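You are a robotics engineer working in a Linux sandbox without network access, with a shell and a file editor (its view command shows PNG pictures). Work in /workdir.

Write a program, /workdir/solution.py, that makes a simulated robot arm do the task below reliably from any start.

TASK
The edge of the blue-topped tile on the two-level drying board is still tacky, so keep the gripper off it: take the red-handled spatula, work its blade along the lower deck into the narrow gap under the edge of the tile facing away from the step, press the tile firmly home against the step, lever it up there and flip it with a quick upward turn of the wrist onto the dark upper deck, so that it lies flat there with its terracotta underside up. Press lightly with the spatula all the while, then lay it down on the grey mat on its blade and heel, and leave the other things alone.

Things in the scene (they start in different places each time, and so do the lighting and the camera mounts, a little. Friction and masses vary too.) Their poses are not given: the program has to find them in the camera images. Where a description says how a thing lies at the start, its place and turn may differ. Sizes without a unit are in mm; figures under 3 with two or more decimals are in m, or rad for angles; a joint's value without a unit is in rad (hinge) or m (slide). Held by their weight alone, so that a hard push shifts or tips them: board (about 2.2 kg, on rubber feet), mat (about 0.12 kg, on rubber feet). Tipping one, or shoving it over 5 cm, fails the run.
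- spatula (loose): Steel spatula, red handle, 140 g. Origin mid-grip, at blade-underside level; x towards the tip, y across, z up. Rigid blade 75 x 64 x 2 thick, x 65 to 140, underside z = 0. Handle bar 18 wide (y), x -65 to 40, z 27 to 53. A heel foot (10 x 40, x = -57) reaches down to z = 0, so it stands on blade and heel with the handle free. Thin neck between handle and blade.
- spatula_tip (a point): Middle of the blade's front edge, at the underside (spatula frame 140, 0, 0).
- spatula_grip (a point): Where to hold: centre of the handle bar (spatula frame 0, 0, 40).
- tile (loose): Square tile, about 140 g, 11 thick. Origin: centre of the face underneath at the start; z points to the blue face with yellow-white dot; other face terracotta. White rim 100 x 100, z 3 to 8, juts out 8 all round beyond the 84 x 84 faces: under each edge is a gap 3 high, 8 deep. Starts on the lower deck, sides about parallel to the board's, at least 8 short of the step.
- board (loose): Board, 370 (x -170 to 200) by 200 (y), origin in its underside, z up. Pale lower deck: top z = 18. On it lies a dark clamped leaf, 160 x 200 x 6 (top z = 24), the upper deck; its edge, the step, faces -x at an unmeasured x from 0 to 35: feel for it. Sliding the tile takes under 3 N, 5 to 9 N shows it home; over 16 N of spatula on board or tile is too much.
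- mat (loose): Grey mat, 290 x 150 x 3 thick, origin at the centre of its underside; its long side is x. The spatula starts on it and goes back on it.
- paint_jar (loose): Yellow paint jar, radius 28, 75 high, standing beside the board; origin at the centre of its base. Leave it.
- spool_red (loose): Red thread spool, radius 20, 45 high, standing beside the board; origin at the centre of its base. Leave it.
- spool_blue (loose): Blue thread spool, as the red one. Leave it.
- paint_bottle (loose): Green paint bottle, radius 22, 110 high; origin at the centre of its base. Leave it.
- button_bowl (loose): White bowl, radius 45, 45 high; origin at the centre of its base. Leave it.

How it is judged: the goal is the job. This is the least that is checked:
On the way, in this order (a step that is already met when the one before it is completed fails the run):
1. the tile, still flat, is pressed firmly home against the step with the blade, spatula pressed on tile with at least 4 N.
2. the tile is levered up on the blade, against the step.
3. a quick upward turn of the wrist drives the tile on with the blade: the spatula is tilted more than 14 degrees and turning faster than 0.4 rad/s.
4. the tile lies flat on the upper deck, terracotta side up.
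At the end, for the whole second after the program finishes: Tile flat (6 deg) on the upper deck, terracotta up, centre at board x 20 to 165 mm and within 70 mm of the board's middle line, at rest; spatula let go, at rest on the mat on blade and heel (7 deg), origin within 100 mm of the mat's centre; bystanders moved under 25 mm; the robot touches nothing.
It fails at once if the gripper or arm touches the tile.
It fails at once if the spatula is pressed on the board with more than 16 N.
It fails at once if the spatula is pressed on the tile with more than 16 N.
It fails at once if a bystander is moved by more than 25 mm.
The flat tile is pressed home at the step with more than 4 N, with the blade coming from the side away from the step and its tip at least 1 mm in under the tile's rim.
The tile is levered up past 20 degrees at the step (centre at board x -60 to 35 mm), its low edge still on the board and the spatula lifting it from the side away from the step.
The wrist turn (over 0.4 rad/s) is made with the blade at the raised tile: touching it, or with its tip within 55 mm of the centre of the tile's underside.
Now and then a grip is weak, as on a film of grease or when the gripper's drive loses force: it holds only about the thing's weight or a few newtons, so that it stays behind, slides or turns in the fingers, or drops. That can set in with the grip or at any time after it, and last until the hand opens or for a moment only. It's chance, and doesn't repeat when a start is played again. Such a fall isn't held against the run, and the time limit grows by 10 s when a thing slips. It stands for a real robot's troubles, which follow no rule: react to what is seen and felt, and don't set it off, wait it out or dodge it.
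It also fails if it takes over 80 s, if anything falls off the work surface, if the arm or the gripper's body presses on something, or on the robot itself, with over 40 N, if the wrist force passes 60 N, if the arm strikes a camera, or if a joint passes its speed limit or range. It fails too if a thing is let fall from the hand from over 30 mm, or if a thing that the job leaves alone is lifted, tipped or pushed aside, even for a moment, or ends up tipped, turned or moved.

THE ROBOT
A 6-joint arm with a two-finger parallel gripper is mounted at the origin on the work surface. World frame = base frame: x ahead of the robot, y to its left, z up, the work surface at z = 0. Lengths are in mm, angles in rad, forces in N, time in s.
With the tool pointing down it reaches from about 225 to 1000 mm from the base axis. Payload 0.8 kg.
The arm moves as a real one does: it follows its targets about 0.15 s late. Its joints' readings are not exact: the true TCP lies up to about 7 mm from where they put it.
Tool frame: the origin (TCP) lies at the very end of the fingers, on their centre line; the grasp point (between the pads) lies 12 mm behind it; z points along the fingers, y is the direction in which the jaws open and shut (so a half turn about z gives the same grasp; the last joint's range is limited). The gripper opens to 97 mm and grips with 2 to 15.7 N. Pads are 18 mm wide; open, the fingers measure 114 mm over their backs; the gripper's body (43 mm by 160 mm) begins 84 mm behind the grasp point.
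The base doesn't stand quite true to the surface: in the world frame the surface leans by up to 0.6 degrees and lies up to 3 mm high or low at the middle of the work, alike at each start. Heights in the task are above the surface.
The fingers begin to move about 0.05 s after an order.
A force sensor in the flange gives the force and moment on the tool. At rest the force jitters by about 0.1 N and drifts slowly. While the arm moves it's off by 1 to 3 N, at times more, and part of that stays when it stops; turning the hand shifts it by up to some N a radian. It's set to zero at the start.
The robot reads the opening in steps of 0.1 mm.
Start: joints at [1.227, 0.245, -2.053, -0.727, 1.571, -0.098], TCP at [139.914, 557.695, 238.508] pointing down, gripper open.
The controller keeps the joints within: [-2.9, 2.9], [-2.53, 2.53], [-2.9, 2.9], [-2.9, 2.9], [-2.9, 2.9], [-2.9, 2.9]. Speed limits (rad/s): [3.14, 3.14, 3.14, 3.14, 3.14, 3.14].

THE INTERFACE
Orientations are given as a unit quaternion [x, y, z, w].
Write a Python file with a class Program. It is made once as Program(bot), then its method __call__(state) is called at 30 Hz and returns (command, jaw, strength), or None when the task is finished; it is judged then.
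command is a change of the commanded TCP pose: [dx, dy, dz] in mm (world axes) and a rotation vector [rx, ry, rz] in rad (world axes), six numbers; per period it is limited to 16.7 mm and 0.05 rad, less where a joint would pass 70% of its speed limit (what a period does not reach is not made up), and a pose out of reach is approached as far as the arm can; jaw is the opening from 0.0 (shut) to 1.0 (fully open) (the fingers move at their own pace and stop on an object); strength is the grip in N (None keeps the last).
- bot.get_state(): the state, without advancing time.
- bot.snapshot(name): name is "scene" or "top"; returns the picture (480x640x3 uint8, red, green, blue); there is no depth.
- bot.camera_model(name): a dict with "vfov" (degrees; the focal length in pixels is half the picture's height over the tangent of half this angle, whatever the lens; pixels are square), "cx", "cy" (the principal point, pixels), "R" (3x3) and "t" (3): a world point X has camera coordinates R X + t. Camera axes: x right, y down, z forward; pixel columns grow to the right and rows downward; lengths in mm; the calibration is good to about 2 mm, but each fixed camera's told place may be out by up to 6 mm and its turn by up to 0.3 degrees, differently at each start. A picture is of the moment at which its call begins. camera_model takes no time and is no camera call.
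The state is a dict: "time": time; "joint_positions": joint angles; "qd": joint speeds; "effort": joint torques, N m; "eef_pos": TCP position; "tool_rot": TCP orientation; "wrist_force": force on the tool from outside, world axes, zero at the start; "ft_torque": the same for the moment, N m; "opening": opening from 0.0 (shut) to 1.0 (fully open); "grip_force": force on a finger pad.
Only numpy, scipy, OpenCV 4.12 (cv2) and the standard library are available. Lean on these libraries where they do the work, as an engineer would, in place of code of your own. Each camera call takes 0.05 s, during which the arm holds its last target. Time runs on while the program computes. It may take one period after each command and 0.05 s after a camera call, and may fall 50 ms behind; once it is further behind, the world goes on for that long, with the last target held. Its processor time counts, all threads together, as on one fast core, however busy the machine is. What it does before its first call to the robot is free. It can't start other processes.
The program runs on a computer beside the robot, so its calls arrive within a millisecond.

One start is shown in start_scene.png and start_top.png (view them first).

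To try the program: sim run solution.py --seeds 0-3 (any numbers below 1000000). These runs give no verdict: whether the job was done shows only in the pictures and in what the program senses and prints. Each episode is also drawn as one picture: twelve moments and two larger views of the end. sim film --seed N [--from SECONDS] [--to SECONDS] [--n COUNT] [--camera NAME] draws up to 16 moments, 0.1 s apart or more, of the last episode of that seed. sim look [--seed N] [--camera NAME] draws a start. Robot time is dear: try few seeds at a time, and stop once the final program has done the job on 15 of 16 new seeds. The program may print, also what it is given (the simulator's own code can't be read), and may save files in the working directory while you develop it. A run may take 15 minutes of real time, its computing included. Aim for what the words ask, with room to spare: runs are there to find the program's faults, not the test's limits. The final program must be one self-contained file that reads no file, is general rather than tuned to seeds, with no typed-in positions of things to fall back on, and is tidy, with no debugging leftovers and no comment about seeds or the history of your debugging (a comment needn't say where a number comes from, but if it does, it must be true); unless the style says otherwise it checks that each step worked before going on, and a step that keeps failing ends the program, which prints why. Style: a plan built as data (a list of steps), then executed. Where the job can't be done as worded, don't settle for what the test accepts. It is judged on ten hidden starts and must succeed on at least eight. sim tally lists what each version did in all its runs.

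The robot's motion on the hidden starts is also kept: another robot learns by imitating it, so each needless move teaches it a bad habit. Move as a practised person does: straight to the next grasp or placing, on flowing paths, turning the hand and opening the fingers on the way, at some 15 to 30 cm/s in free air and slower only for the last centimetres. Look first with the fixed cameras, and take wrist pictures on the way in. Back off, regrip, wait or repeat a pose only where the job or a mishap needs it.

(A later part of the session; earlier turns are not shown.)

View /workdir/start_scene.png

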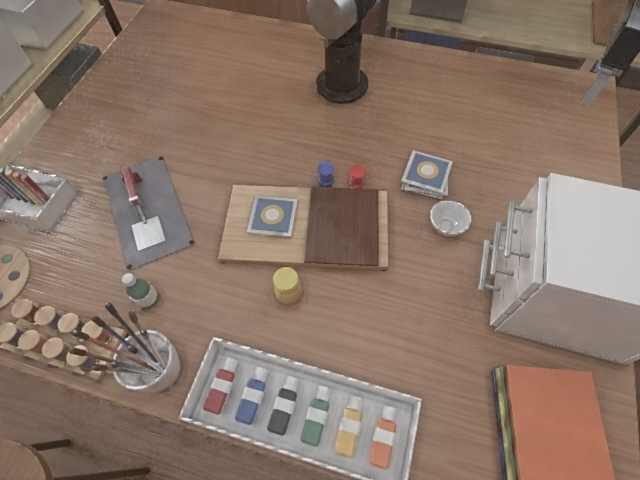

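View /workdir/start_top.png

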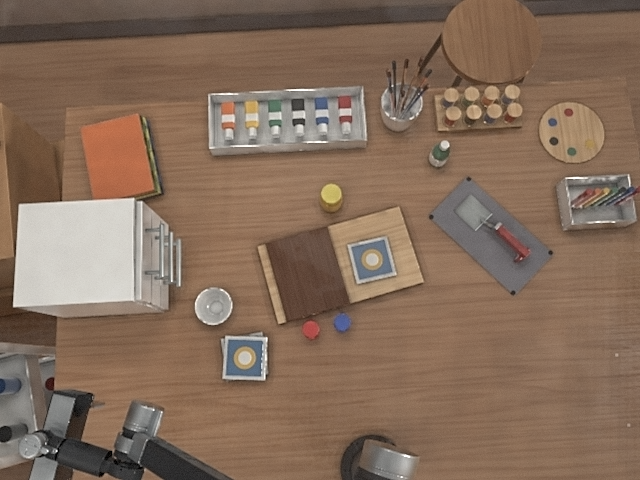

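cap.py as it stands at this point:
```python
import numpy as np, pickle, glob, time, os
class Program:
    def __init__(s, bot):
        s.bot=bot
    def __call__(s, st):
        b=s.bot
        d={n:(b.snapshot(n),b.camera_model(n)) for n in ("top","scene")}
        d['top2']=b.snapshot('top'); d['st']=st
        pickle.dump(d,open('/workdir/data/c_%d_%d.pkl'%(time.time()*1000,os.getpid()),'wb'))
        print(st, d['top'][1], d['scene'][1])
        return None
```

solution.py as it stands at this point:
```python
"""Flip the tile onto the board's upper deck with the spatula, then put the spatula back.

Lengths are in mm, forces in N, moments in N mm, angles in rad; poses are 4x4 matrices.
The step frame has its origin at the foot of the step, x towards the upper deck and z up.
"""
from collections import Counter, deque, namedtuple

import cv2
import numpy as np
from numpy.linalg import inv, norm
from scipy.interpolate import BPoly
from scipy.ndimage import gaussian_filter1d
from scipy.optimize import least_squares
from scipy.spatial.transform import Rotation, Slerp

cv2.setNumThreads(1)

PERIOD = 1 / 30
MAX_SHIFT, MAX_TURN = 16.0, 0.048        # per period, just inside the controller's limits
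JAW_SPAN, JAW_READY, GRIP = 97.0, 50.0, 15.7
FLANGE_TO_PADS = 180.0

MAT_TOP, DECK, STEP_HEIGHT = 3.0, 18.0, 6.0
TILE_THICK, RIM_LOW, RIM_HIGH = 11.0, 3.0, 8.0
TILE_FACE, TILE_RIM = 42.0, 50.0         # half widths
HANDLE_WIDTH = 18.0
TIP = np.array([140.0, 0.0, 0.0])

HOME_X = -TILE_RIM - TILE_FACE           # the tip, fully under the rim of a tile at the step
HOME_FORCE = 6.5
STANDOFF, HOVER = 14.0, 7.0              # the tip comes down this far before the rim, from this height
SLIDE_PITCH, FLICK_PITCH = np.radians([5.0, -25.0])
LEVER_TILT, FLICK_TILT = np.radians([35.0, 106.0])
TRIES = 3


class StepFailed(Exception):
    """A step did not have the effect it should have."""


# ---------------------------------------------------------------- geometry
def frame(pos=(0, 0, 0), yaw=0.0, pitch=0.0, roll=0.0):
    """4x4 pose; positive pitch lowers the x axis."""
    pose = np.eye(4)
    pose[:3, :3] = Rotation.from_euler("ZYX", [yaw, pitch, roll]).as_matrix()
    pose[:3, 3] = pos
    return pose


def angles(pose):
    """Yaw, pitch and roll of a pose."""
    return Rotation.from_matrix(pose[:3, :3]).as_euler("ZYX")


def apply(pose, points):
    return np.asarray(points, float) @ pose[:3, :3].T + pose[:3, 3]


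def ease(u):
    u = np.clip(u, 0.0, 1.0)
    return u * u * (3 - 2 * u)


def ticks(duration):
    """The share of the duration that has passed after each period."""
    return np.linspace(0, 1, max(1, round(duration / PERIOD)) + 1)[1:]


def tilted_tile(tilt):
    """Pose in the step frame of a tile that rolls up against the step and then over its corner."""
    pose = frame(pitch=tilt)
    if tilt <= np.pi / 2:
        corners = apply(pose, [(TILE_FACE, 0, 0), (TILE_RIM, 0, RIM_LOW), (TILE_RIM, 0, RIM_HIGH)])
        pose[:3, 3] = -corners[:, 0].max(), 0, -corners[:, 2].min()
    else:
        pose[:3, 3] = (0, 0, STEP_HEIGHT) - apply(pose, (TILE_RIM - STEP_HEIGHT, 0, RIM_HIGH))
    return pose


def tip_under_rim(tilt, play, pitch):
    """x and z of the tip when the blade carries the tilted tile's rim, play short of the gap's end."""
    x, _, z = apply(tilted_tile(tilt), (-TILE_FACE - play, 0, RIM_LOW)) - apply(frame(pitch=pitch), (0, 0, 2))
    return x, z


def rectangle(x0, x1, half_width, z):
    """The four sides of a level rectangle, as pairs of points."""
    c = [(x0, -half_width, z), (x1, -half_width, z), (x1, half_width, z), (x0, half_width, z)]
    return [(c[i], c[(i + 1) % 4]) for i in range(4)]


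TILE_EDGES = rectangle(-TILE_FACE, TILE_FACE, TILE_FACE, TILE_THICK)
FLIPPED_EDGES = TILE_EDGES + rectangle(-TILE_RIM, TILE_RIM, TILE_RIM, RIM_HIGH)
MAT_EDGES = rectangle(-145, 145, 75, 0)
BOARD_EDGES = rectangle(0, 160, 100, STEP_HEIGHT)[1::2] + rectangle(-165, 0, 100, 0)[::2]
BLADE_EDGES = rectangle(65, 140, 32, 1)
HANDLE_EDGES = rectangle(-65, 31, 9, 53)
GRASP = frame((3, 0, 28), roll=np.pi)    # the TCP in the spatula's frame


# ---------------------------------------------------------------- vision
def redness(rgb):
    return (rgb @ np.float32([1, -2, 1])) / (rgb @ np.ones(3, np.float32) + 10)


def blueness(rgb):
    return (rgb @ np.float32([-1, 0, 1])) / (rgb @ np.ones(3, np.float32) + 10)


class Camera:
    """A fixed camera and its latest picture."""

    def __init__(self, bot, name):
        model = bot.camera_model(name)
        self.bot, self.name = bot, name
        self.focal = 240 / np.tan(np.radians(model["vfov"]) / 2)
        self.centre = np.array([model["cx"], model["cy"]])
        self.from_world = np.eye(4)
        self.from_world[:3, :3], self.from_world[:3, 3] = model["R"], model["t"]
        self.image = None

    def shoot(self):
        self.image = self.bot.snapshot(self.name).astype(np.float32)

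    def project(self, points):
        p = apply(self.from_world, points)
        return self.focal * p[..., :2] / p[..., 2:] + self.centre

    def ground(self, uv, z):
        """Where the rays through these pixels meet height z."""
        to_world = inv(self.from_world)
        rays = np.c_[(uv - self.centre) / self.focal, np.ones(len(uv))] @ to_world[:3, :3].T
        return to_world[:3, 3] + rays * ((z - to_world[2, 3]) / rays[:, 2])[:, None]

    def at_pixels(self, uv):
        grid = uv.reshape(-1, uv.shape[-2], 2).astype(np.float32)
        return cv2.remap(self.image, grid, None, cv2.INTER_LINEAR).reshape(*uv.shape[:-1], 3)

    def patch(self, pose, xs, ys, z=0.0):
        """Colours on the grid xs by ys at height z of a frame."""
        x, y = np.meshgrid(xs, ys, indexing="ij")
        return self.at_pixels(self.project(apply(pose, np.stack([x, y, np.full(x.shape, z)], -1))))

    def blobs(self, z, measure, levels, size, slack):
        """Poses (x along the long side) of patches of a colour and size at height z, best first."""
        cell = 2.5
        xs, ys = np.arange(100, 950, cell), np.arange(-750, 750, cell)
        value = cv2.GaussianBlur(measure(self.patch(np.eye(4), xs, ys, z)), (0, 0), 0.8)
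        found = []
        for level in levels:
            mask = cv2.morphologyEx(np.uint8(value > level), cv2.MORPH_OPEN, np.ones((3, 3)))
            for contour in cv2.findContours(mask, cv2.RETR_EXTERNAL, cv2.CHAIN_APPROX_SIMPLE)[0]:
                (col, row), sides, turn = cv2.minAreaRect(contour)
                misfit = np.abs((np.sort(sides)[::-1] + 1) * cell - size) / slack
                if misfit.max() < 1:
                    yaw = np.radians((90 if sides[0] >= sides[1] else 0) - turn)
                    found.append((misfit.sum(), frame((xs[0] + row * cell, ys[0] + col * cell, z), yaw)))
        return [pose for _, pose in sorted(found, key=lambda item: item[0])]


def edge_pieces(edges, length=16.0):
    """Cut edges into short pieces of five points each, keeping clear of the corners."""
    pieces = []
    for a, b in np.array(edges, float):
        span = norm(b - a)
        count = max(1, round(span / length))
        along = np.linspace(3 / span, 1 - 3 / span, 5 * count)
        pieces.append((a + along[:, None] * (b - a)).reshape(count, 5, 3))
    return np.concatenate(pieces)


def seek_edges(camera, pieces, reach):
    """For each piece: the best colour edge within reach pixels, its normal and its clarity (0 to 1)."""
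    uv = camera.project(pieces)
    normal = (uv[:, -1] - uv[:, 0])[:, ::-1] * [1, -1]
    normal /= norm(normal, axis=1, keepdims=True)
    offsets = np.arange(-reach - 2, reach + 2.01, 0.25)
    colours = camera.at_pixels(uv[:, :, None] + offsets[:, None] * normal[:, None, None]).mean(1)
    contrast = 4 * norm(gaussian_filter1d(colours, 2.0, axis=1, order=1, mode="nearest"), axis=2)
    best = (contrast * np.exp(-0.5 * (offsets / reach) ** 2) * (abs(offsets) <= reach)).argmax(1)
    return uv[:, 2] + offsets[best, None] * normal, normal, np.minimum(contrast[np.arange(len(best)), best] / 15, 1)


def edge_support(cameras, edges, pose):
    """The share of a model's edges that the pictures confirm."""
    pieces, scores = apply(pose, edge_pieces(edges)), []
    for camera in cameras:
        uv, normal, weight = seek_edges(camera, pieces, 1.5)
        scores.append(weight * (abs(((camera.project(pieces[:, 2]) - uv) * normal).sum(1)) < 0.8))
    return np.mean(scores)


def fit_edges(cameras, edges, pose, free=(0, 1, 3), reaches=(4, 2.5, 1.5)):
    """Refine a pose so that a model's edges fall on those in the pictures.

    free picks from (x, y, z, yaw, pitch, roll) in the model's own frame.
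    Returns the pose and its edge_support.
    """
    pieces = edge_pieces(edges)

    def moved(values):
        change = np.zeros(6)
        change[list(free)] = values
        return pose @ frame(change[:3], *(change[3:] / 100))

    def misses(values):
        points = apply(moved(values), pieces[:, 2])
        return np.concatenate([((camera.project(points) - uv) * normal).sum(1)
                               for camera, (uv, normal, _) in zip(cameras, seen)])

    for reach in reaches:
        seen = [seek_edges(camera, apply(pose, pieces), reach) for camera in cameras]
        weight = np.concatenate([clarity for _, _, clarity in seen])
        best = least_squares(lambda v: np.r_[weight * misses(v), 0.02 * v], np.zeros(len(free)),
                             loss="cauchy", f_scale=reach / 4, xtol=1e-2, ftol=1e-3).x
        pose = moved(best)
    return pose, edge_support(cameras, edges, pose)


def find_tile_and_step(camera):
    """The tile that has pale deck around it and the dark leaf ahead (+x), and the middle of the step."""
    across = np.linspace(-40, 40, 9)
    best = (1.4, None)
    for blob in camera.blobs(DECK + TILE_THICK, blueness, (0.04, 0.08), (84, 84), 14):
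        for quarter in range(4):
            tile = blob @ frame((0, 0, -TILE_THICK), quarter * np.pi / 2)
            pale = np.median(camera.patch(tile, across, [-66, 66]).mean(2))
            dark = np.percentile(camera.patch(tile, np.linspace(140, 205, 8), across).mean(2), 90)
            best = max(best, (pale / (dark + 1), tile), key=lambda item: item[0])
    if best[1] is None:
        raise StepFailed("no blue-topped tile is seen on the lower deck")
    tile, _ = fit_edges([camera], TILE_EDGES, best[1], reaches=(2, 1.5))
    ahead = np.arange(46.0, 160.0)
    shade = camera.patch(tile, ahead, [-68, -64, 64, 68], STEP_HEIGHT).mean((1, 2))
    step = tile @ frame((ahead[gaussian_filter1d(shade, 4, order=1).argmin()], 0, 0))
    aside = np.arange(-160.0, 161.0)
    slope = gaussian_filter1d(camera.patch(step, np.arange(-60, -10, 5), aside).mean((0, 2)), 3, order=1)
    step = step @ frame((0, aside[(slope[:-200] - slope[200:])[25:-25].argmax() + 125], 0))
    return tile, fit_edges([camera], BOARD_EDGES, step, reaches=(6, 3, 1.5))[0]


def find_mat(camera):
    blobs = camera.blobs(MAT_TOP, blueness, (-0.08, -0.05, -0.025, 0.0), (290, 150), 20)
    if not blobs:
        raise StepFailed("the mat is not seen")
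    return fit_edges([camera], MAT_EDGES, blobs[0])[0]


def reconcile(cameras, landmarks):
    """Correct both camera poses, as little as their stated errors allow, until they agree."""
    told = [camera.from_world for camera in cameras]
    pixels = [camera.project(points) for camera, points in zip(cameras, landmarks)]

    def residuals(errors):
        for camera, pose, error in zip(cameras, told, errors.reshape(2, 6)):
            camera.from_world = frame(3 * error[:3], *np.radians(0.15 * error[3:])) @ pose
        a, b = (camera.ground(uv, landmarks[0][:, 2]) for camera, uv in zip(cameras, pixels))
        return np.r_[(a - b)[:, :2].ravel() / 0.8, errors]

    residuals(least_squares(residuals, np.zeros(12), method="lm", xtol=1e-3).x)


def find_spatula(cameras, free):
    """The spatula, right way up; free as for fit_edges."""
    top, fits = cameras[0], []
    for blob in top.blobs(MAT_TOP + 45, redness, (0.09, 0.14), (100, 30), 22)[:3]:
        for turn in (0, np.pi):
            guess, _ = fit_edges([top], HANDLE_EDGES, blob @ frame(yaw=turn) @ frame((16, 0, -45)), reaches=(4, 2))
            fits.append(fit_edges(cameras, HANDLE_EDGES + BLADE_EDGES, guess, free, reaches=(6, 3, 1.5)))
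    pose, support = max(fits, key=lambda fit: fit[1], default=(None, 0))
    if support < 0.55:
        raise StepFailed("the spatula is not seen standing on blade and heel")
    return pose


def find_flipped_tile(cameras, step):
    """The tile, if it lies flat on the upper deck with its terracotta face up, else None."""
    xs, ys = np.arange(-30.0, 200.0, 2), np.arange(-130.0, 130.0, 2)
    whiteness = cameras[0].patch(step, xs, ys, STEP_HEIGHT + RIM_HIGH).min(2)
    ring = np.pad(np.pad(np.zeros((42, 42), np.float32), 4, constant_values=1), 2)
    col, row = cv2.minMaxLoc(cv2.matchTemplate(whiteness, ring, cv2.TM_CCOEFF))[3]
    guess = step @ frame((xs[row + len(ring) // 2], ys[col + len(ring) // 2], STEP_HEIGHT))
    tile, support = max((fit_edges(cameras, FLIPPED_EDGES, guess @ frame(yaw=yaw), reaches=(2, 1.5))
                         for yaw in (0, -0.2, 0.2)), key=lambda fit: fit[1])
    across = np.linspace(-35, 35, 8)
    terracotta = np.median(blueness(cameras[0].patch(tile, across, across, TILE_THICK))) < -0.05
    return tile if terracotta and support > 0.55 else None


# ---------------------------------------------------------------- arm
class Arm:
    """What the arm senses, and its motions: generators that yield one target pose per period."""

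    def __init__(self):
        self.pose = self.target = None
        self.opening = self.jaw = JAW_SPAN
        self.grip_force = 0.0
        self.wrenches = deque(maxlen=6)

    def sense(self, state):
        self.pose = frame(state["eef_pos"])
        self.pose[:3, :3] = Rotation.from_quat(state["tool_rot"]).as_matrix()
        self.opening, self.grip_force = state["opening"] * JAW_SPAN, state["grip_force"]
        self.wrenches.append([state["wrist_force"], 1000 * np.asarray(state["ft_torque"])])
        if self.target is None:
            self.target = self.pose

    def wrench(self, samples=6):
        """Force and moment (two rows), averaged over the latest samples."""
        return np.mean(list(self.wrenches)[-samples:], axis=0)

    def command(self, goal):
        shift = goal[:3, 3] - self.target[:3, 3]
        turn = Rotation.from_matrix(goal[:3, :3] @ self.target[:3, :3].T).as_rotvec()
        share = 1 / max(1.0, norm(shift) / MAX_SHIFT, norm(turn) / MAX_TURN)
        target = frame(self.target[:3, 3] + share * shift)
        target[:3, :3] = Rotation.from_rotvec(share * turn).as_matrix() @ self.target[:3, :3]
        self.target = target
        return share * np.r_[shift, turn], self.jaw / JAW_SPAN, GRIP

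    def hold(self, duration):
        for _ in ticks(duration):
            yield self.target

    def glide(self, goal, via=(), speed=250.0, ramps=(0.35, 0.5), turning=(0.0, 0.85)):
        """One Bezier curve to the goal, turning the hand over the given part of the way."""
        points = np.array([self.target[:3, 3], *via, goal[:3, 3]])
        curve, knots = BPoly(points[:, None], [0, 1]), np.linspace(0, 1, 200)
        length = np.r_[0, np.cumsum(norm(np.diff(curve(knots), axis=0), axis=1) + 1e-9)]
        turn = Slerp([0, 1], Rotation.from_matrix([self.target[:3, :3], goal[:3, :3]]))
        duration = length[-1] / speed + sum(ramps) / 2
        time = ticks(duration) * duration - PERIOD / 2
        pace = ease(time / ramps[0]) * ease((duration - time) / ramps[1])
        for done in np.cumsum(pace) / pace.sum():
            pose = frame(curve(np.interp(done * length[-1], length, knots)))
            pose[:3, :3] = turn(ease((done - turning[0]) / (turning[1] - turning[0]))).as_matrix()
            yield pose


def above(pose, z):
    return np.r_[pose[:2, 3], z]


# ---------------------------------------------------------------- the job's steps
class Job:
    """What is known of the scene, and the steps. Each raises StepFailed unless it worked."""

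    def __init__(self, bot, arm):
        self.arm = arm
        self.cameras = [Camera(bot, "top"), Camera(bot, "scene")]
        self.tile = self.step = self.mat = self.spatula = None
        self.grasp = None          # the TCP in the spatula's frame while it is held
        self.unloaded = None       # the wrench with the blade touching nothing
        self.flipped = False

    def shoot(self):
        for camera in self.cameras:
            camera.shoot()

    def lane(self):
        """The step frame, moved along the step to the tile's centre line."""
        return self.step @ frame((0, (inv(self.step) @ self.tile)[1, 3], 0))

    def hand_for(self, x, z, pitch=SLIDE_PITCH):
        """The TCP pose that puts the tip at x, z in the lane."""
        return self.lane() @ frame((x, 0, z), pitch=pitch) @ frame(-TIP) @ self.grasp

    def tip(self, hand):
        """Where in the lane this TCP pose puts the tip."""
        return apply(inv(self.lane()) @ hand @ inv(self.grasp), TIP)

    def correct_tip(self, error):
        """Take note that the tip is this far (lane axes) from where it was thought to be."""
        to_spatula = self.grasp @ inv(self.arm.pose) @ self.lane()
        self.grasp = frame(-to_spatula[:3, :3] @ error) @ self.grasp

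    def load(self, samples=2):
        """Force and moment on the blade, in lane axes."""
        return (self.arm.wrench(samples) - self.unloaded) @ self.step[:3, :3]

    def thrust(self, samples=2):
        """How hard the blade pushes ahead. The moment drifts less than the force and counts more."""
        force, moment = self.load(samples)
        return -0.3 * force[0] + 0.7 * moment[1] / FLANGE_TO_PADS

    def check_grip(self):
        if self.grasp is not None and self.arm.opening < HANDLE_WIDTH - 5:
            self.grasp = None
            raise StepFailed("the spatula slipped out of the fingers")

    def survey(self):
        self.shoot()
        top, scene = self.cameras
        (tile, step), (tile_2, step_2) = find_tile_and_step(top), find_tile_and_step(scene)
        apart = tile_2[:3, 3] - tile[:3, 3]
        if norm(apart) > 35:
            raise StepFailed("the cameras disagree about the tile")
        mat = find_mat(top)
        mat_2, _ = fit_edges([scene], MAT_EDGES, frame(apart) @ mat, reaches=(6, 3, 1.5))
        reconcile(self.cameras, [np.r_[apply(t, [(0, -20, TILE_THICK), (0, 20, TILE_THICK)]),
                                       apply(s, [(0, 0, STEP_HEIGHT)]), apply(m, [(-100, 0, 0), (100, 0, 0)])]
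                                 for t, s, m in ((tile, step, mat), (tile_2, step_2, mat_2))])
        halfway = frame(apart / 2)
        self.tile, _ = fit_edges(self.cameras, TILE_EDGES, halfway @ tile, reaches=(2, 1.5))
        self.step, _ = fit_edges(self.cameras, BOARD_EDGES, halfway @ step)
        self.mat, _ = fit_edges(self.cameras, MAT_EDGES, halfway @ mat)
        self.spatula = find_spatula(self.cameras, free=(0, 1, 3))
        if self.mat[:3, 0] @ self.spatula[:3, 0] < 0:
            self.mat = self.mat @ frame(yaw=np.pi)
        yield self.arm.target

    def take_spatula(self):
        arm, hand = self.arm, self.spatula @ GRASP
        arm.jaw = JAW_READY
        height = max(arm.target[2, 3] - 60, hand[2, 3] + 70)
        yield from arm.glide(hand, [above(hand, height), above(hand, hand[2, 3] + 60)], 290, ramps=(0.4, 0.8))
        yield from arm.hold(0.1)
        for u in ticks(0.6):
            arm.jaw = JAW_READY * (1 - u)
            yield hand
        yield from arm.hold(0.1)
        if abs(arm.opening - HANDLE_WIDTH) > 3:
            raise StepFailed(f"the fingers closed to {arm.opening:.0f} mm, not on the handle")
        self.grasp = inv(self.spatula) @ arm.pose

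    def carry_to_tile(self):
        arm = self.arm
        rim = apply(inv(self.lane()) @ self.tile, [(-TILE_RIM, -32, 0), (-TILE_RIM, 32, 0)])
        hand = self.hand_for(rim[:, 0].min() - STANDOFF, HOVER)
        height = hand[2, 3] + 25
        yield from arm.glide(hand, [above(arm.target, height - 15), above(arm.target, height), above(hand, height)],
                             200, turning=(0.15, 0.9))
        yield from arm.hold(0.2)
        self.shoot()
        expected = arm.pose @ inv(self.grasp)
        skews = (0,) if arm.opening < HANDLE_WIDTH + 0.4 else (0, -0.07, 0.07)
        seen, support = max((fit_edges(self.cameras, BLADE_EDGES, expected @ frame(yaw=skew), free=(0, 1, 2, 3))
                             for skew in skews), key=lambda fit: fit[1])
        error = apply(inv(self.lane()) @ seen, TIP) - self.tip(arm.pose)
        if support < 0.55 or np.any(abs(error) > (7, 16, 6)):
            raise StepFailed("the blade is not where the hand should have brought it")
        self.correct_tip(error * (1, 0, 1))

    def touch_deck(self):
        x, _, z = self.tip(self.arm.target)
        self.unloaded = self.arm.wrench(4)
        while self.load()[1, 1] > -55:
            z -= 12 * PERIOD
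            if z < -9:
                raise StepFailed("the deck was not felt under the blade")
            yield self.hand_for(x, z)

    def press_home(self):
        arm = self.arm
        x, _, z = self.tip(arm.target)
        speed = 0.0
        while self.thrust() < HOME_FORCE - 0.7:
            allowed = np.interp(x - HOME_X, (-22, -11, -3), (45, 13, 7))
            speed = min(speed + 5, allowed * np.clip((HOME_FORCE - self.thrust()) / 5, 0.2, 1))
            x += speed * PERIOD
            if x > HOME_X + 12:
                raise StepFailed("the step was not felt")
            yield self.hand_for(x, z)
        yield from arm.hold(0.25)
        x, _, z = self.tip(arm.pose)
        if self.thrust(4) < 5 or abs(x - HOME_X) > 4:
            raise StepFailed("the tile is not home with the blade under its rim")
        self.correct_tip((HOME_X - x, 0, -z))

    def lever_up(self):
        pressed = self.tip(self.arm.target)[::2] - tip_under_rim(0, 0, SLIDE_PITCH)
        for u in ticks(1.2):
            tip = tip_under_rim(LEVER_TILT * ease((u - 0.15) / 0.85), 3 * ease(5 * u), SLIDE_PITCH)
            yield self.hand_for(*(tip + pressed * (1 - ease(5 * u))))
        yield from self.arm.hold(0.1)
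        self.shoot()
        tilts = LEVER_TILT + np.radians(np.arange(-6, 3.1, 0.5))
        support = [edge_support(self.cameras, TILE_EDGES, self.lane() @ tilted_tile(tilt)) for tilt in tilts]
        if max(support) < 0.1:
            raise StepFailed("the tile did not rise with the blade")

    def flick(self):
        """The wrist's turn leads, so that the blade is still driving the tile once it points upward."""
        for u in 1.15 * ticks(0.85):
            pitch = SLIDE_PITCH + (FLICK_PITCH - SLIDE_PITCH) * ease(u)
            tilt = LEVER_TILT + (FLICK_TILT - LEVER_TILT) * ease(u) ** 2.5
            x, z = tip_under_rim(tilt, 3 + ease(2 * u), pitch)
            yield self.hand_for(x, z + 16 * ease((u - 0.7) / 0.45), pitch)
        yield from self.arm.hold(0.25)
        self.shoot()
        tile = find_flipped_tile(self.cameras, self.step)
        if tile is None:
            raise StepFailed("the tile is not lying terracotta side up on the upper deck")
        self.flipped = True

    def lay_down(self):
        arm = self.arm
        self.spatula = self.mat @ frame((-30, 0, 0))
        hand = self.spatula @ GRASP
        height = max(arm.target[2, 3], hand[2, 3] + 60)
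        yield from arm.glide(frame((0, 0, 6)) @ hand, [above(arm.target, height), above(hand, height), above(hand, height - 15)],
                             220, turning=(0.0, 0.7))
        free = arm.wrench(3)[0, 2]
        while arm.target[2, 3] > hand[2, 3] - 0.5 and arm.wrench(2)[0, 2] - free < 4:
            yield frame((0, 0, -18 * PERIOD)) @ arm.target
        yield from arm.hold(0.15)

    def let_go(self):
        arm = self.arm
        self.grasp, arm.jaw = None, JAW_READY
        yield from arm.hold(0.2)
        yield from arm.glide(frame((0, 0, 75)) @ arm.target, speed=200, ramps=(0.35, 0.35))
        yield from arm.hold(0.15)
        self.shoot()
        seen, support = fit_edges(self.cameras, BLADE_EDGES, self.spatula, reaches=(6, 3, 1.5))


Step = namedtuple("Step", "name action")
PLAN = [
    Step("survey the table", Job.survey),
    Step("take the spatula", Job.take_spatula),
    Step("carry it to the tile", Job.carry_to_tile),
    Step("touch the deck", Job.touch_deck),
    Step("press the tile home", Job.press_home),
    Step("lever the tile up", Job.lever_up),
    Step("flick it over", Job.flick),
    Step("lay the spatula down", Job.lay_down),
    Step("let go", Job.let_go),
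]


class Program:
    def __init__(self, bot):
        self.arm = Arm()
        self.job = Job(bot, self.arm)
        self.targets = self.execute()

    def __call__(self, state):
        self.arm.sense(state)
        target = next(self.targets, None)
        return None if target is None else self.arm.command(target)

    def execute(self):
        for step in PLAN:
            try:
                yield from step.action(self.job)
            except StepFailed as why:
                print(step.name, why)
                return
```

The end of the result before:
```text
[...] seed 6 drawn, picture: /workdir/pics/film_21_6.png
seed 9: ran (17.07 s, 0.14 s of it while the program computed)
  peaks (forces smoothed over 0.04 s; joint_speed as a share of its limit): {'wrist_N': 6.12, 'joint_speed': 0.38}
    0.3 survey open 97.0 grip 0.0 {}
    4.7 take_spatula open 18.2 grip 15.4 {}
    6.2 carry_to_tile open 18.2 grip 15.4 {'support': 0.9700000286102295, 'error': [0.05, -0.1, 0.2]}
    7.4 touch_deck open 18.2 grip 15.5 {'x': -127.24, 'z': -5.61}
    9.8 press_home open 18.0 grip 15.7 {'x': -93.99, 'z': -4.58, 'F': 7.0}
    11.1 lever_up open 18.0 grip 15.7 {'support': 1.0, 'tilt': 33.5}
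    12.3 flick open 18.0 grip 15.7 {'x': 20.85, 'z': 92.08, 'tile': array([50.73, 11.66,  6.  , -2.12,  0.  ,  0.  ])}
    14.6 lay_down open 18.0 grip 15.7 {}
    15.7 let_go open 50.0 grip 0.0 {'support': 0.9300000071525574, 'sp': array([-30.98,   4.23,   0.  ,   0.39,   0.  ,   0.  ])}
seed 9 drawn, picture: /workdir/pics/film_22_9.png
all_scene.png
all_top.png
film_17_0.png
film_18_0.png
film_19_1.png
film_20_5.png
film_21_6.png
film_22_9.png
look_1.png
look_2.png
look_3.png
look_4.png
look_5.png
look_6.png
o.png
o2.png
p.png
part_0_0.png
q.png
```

```bash
cd /workdir; python3 pl.py data/L1.pkl 4.3 13.5; cp pics/p.png pics/p1.png; python3 pl.py data/L6.pkl 4 99
```

View /workdir/pics/part_0_0.png

View /workdir/pics/p1.png

View /workdir/pics/p.png

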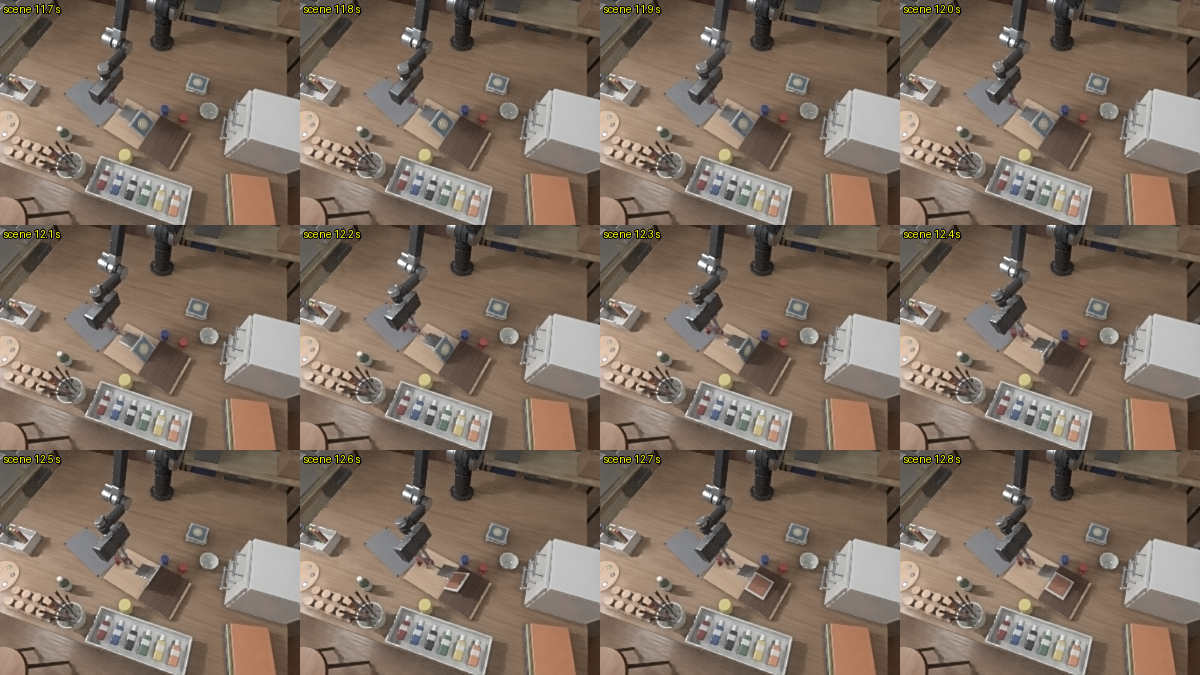

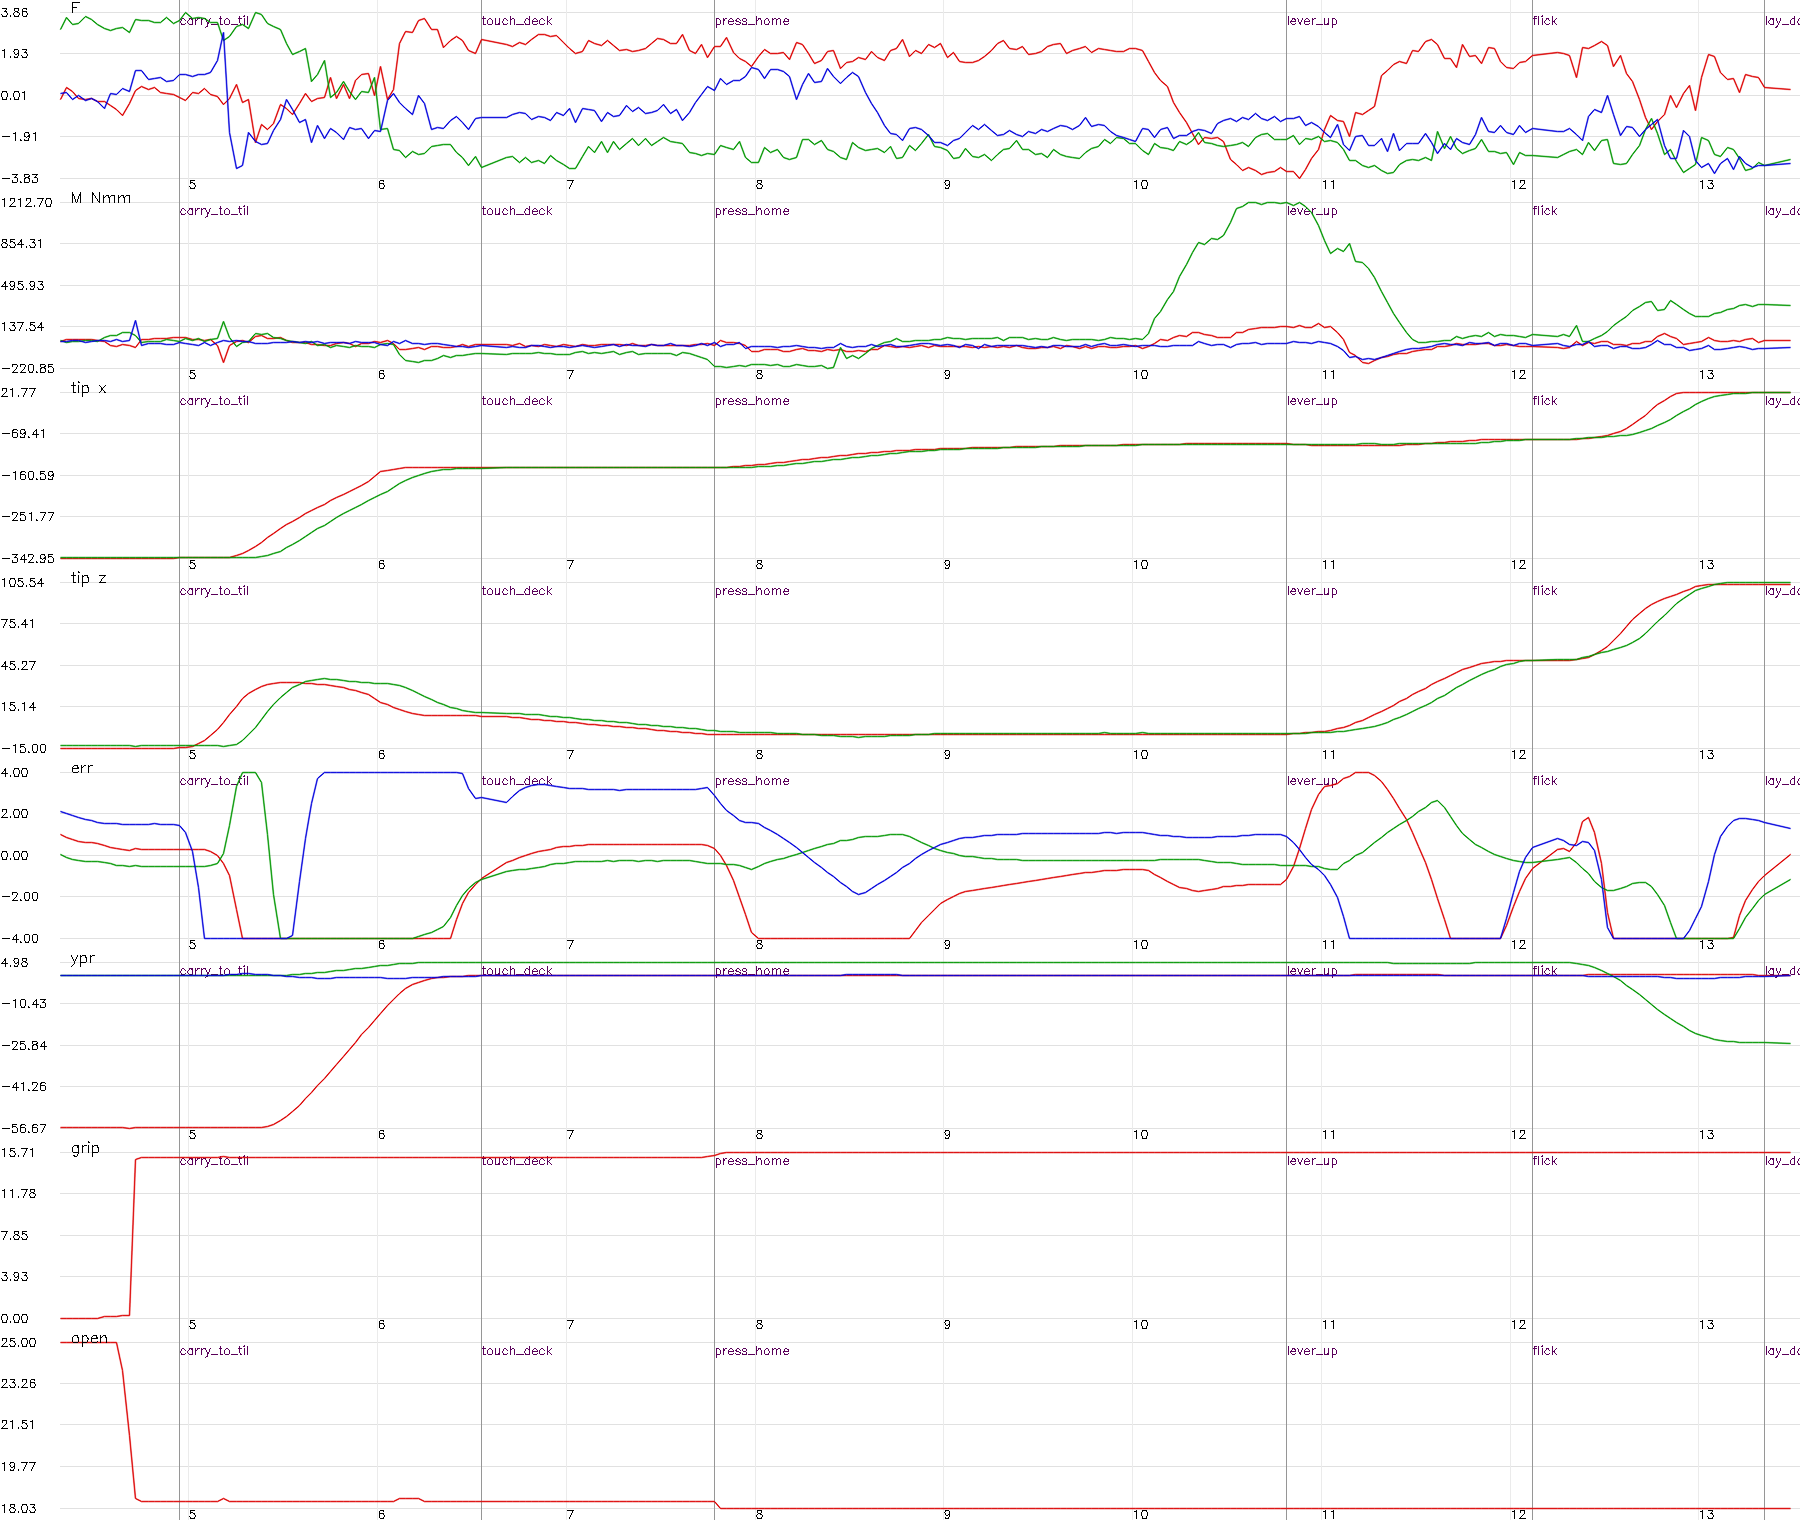

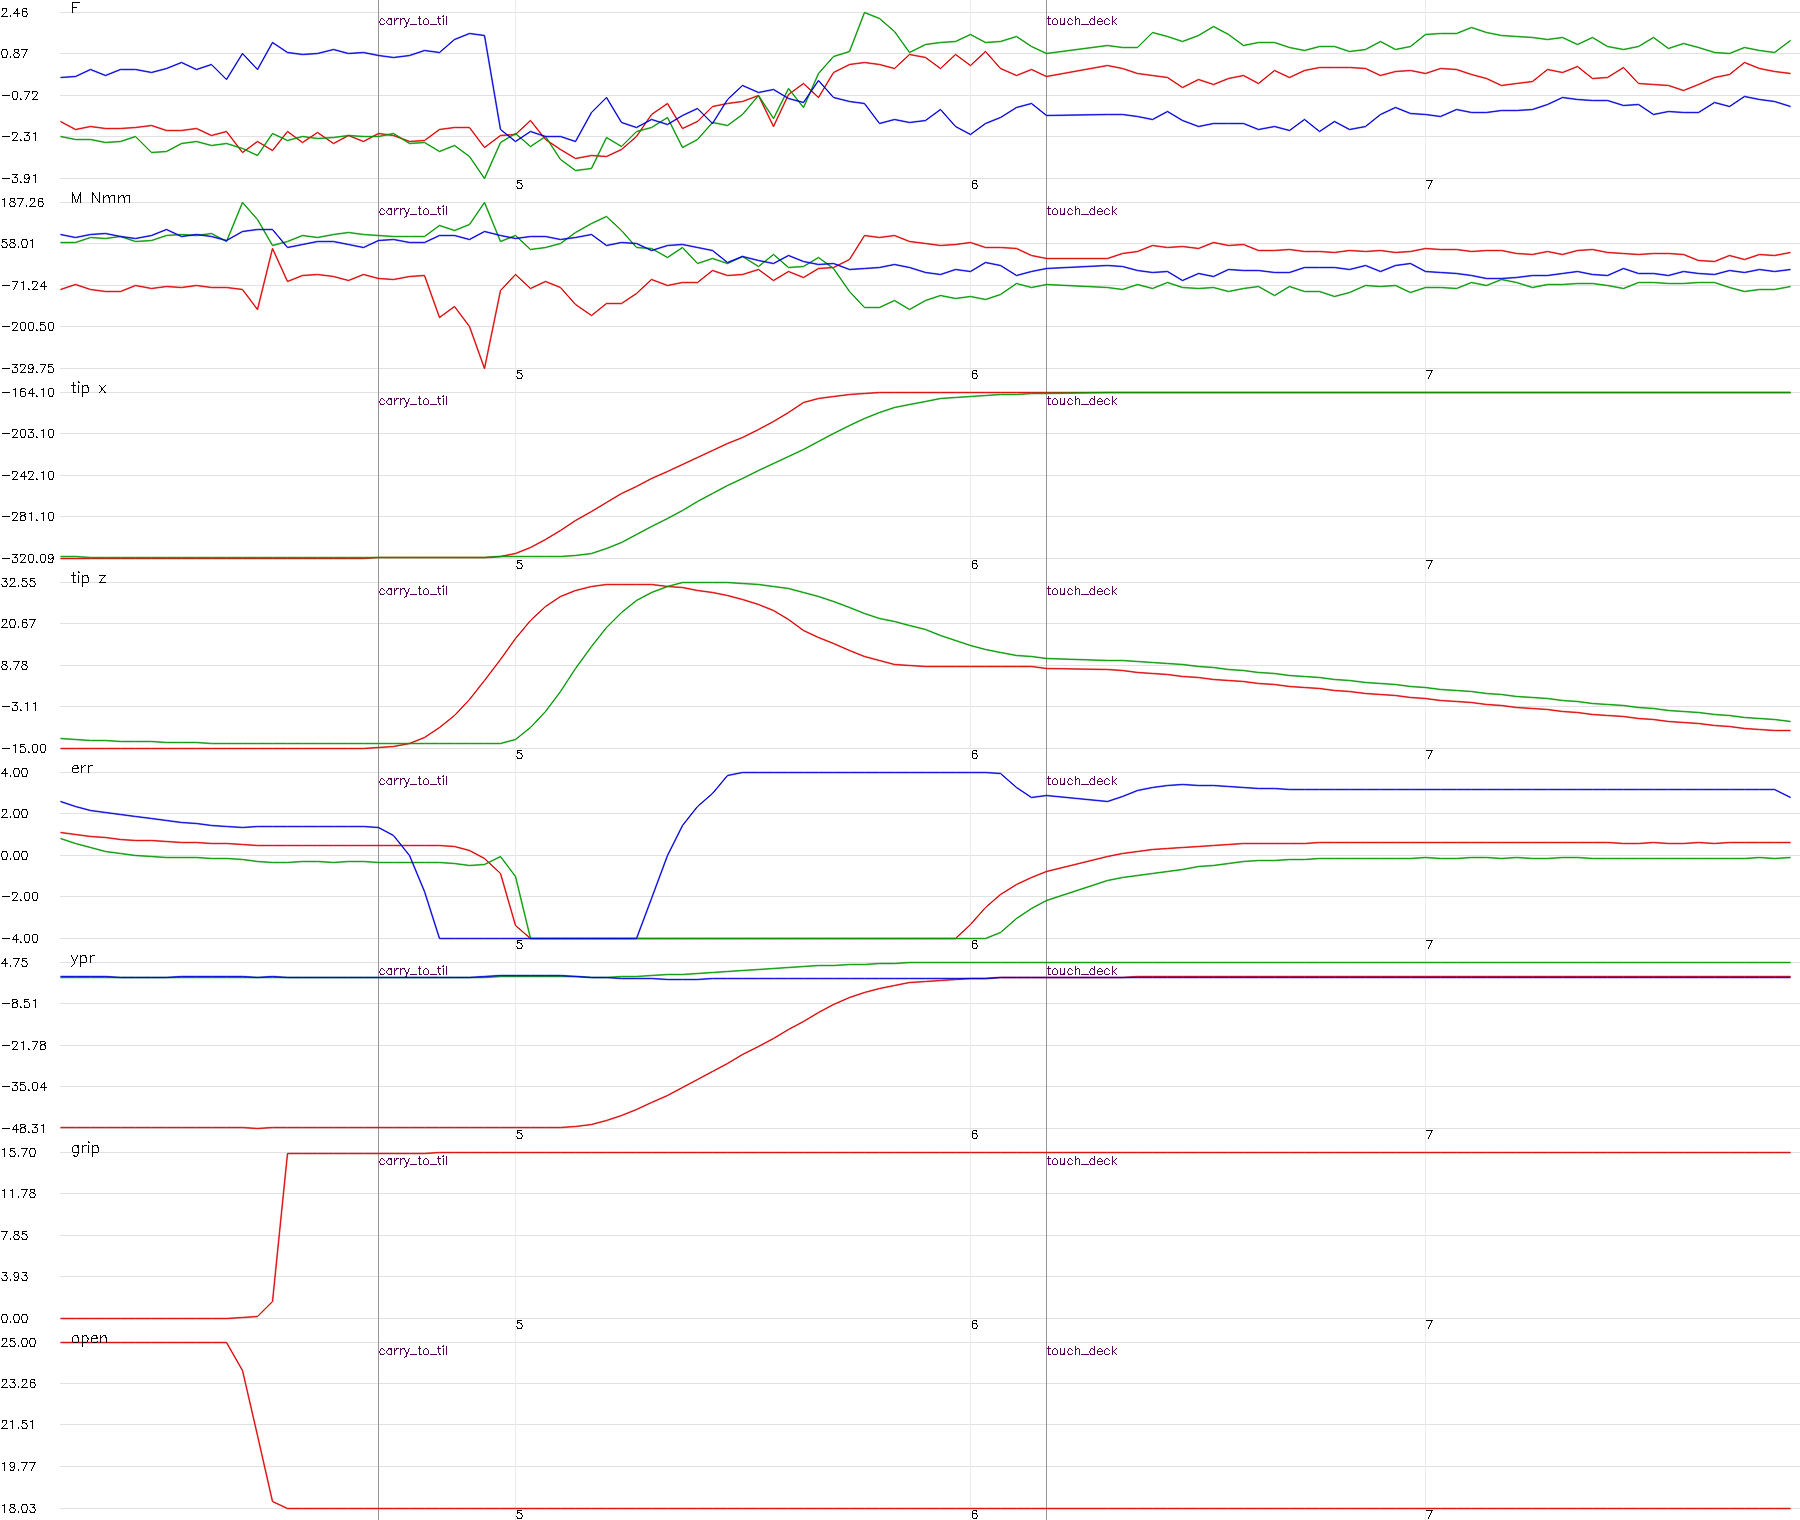

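```bash
cd /workdir; cat > t4.py <<'E'
import pickle,sys,numpy as np
from solution import *
np.set_printoptions(precision=1,suppress=True,linewidth=250)
for s in sys.argv[1:]:
    log,pics,info=pickle.load(open(f'data/L{s}.pkl','rb')); S=info['step']
    i=[k for k,l in enumerate(log) if l['tag']=='touch_deck']; L=log[i[0]-8:i[-1]+40:2]
    print(s,'n',len(i)); print(np.int32([1000*l['ft_torque']@S[:3,1] for l in L])); print(np.array([apply(inv(S)@l['pose']@inv(info['G']),TIP)[2] for l in L]))
E
python3 t4.py 0 1 5 6 9; for s in $(seq 16 39); do sim run cap.py --seeds $s-$s >/dev/null; mv data/c_*.pkl data/s$s.pkl; done; sed -n 95,260p solution.py
```

```text
0 n 29
[-106  -84  -78  -81  -65  -64  -69  -85  -80  -82  -79  -63  -69  -57  -89  -84  -64  -70 -118 -177 -171 -184 -180 -172 -173 -166 -156 -164 -181    8  -36  -29  -56  -51  -67  -45  -46  -62]
[19.  14.5 11.7 10.5 10.   9.7  9.4  8.8  7.9  7.1  6.2  5.4  4.6  3.8  3.   2.2  1.4  0.6 -0.1 -0.8 -1.4 -1.8 -2.  -2.  -2.  -2.  -2.  -2.  -2.  -2.4 -2.6 -2.7 -2.9 -3.  -3.2 -3.3 -3.5 -3.6]
1 n 34
[-153 -112 -113 -102  -93  -92  -96  -89  -96 -107  -83  -96  -91  -77  -88 -103  -94  -93 -116  -93 -127 -211 -218 -200 -191 -193 -194 -210 -203 -204 -220  -40 -108  -99  -28    5   11   15   16   21   30]
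[20.4 16.4 13.4 11.6 10.8 10.1  9.7  9.   8.2  7.3  6.4  5.6  4.8  4.   3.2  2.4  1.6  0.8 -0.  -0.8 -1.6 -2.3 -3.  -3.5 -3.6 -3.8 -4.2 -4.6 -5.  -5.5 -6.  -6.5 -6.9 -7.  -6.6 -6.2 -5.8 -5.4 -5.  -4.7 -4.5]
5 n 21
[ -48  -48  -52   -9   -9  -26  -55  -28  -18  -25   -7  -39  -16  -39  -56  -53  -55  -33  -64  -38  -38  -39  -49 -173 -162 -187  -85   33   20   56   43   54   44   49]
[15.  11.9 10.   9.3  9.3  9.4  9.2  8.6  7.9  7.   6.2  5.4  4.7  3.9  3.1  2.4  1.7  1.4  1.4  1.5  1.5  1.3  0.5 -0.3 -1.  -1.6 -1.5 -1.1 -0.8 -0.5 -0.1  0.2  0.5  0.6]
6 n 47
[-121 -114 -115  -67  -69  -85  -82  -78  -80  -83 -105  -90 -105  -73  -73  -78  -82  -73  -63  -68  -67  -71  -63  -67  -63  -78  -83  -75]
[18.9 15.8 13.2 11.6 10.8  9.9  9.6  8.9  8.1  7.2  6.3  5.5  4.6  3.9  3.1  2.2  1.5  0.7 -0.1 -0.9 -1.7 -2.5 -3.3 -4.1 -4.9 -5.7 -6.5 -7.3]
9 n 32
[-131  -96  -92  -73  -61  -86  -85  -67  -66  -63  -73  -66  -70  -60  -63  -50  -68  -66  -92 -109 -164 -199 -173 -147 -141 -141 -144 -166 -189 -192 -200 -107  -92 -104  -24   38   52   39   65   55]
[18.5 14.4 12.  10.8 10.4  9.9  9.6  8.9  8.1  7.2  6.4  5.6  4.8  4.   3.2  2.4  1.7  0.9  0.1 -0.6 -1.3 -2.  -2.5 -2.7 -2.6 -2.6 -2.5 -3.  -3.7 -4.4 -5.  -5.5 -5.7 -5.9 -5.5 -5.2 -4.9 -4.7 -4.4 -4.1]
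BOARD_EDGES = rectangle(0, 160, 100, STEP_HEIGHT)[1::2] + rectangle(-165, 0, 100, 0)[::2]
BLADE_EDGES = rectangle(65, 140, 32, 1)
HANDLE_EDGES = rectangle(-65, 31, 9, 53)
GRASP = frame((3, 0, 28), roll=np.pi)    # the TCP in the spatula's frame


# ---------------------------------------------------------------- vision
def redness(rgb):
    return (rgb @ np.float32([1, -2, 1])) / (rgb @ np.ones(3, np.float32) + 10)


def blueness(rgb):
    return (rgb @ np.float32([-1, 0, 1])) / (rgb @ np.ones(3, np.float32) + 10)


class Camera:
    """A fixed camera and its latest picture."""

    def __init__(self, bot, name):
        model = bot.camera_model(name)
        self.bot, self.name = bot, name
        self.focal = 240 / np.tan(np.radians(model["vfov"]) / 2)
        self.centre = np.array([model["cx"], model["cy"]])
        self.from_world = np.eye(4)
        self.from_world[:3, :3], self.from_world[:3, 3] = model["R"], model["t"]
        self.image = None

    def shoot(self):
        self.image = self.bot.snapshot(self.name).astype(np.float32)

    def project(self, points):
        p = apply(self.from_world, points)
        return self.focal * p[..., :2] / p[..., 2:] + self.centre

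    def ground(self, uv, z):
        """Where the rays through these pixels meet height z."""
        to_world = inv(self.from_world)
        rays = np.c_[(uv - self.centre) / self.focal, np.ones(len(uv))] @ to_world[:3, :3].T
        return to_world[:3, 3] + rays * ((z - to_world[2, 3]) / rays[:, 2])[:, None]

    def at_pixels(self, uv):
        grid = uv.reshape(-1, uv.shape[-2], 2).astype(np.float32)
        return cv2.remap(self.image, grid, None, cv2.INTER_LINEAR).reshape(*uv.shape[:-1], 3)

    def patch(self, pose, xs, ys, z=0.0):
        """Colours on the grid xs by ys at height z of a frame."""
        x, y = np.meshgrid(xs, ys, indexing="ij")
        return self.at_pixels(self.project(apply(pose, np.stack([x, y, np.full(x.shape, z)], -1))))

    def blobs(self, z, measure, levels, size, slack):
        """Poses (x along the long side) of patches of a colour and size at height z, best first."""
        cell = 2.5
        xs, ys = np.arange(100, 950, cell), np.arange(-750, 750, cell)
        value = cv2.GaussianBlur(measure(self.patch(np.eye(4), xs, ys, z)), (0, 0), 0.8)
        found = []
        for level in levels:
            mask = cv2.morphologyEx(np.uint8(value > level), cv2.MORPH_OPEN, np.ones((3, 3)))
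            for contour in cv2.findContours(mask, cv2.RETR_EXTERNAL, cv2.CHAIN_APPROX_SIMPLE)[0]:
                (col, row), sides, turn = cv2.minAreaRect(contour)
                misfit = np.abs((np.sort(sides)[::-1] + 1) * cell - size) / slack
                if misfit.max() < 1:
                    yaw = np.radians((90 if sides[0] >= sides[1] else 0) - turn)
                    found.append((misfit.sum(), frame((xs[0] + row * cell, ys[0] + col * cell, z), yaw)))
        return [pose for _, pose in sorted(found, key=lambda item: item[0])]


def edge_pieces(edges, length=16.0):
    """Cut edges into short pieces of five points each, keeping clear of the corners."""
    pieces = []
    for a, b in np.array(edges, float):
        span = norm(b - a)
        count = max(1, round(span / length))
        along = np.linspace(3 / span, 1 - 3 / span, 5 * count)
        pieces.append((a + along[:, None] * (b - a)).reshape(count, 5, 3))
    return np.concatenate(pieces)


def seek_edges(camera, pieces, reach):
    """For each piece: the best colour edge within reach pixels, its normal and its clarity (0 to 1)."""
    uv = camera.project(pieces)
    normal = (uv[:, -1] - uv[:, 0])[:, ::-1] * [1, -1]
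    normal /= norm(normal, axis=1, keepdims=True)
    offsets = np.arange(-reach - 2, reach + 2.01, 0.25)
    colours = camera.at_pixels(uv[:, :, None] + offsets[:, None] * normal[:, None, None]).mean(1)
    contrast = 4 * norm(gaussian_filter1d(colours, 2.0, axis=1, order=1, mode="nearest"), axis=2)
    best = (contrast * np.exp(-0.5 * (offsets / reach) ** 2) * (abs(offsets) <= reach)).argmax(1)
    return uv[:, 2] + offsets[best, None] * normal, normal, np.minimum(contrast[np.arange(len(best)), best] / 15, 1)


def edge_support(cameras, edges, pose):
    """The share of a model's edges that the pictures confirm."""
    pieces, scores = apply(pose, edge_pieces(edges)), []
    for camera in cameras:
        uv, normal, weight = seek_edges(camera, pieces, 1.5)
        scores.append(weight * (abs(((camera.project(pieces[:, 2]) - uv) * normal).sum(1)) < 0.8))
    return np.mean(scores)


def fit_edges(cameras, edges, pose, free=(0, 1, 3), reaches=(4, 2.5, 1.5)):
    """Refine a pose so that a model's edges fall on those in the pictures.

    free picks from (x, y, z, yaw, pitch, roll) in the model's own frame.
    Returns the pose and its edge_support.
    """
    pieces = edge_pieces(edges)

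    def moved(values):
        change = np.zeros(6)
        change[list(free)] = values
        return pose @ frame(change[:3], *(change[3:] / 100))

    def misses(values):
        points = apply(moved(values), pieces[:, 2])
        return np.concatenate([((camera.project(points) - uv) * normal).sum(1)
                               for camera, (uv, normal, _) in zip(cameras, seen)])

    for reach in reaches:
        seen = [seek_edges(camera, apply(pose, pieces), reach) for camera in cameras]
        weight = np.concatenate([clarity for _, _, clarity in seen])
        best = least_squares(lambda v: np.r_[weight * misses(v), 0.02 * v], np.zeros(len(free)),
                             loss="cauchy", f_scale=reach / 4, xtol=1e-2, ftol=1e-3).x
        pose = moved(best)
    return pose, edge_support(cameras, edges, pose)


def find_tile_and_step(camera):
    """The tile that has pale deck around it and the dark leaf ahead (+x), and the middle of the step."""
    across = np.linspace(-40, 40, 9)
    best = (1.4, None)
    for blob in camera.blobs(DECK + TILE_THICK, blueness, (0.04, 0.08), (84, 84), 14):
        for quarter in range(4):
            tile = blob @ frame((0, 0, -TILE_THICK), quarter * np.pi / 2)
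            pale = np.median(camera.patch(tile, across, [-66, 66]).mean(2))
            dark = np.percentile(camera.patch(tile, np.linspace(140, 205, 8), across).mean(2), 90)
            best = max(best, (pale / (dark + 1), tile), key=lambda item: item[0])
    if best[1] is None:
        raise StepFailed("no blue-topped tile is seen on the lower deck")
    tile, _ = fit_edges([camera], TILE_EDGES, best[1], reaches=(2, 1.5))
    ahead = np.arange(46.0, 160.0)
    shade = camera.patch(tile, ahead, [-68, -64, 64, 68], STEP_HEIGHT).mean((1, 2))
    step = tile @ frame((ahead[gaussian_filter1d(shade, 4, order=1).argmin()], 0, 0))
    aside = np.arange(-160.0, 161.0)
    slope = gaussian_filter1d(camera.patch(step, np.arange(-60, -10, 5), aside).mean((0, 2)), 3, order=1)
    step = step @ frame((0, aside[(slope[:-200] - slope[200:])[25:-25].argmax() + 125], 0))
    return tile, fit_edges([camera], BOARD_EDGES, step, reaches=(6, 3, 1.5))[0]


def find_mat(camera):
    blobs = camera.blobs(MAT_TOP, blueness, (-0.08, -0.05, -0.025, 0.0), (290, 150), 20)
    if not blobs:
        raise StepFailed("the mat is not seen")
    return fit_edges([camera], MAT_EDGES, blobs[0])[0]


def reconcile(cameras, landmarks):
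    """Correct both camera poses, as little as their stated errors allow, until they agree."""
    told = [camera.from_world for camera in cameras]
    pixels = [camera.project(points) for camera, points in zip(cameras, landmarks)]

    def residuals(errors):
        for camera, pose, error in zip(cameras, told, errors.reshape(2, 6)):
            camera.from_world = frame(3 * error[:3], *np.radians(0.15 * error[3:])) @ pose
        a, b = (camera.ground(uv, landmarks[0][:, 2]) for camera, uv in zip(cameras, pixels))
        return np.r_[(a - b)[:, :2].ravel() / 0.8, errors]

    residuals(least_squares(residuals, np.zeros(12), method="lm", xtol=1e-3).x)
```

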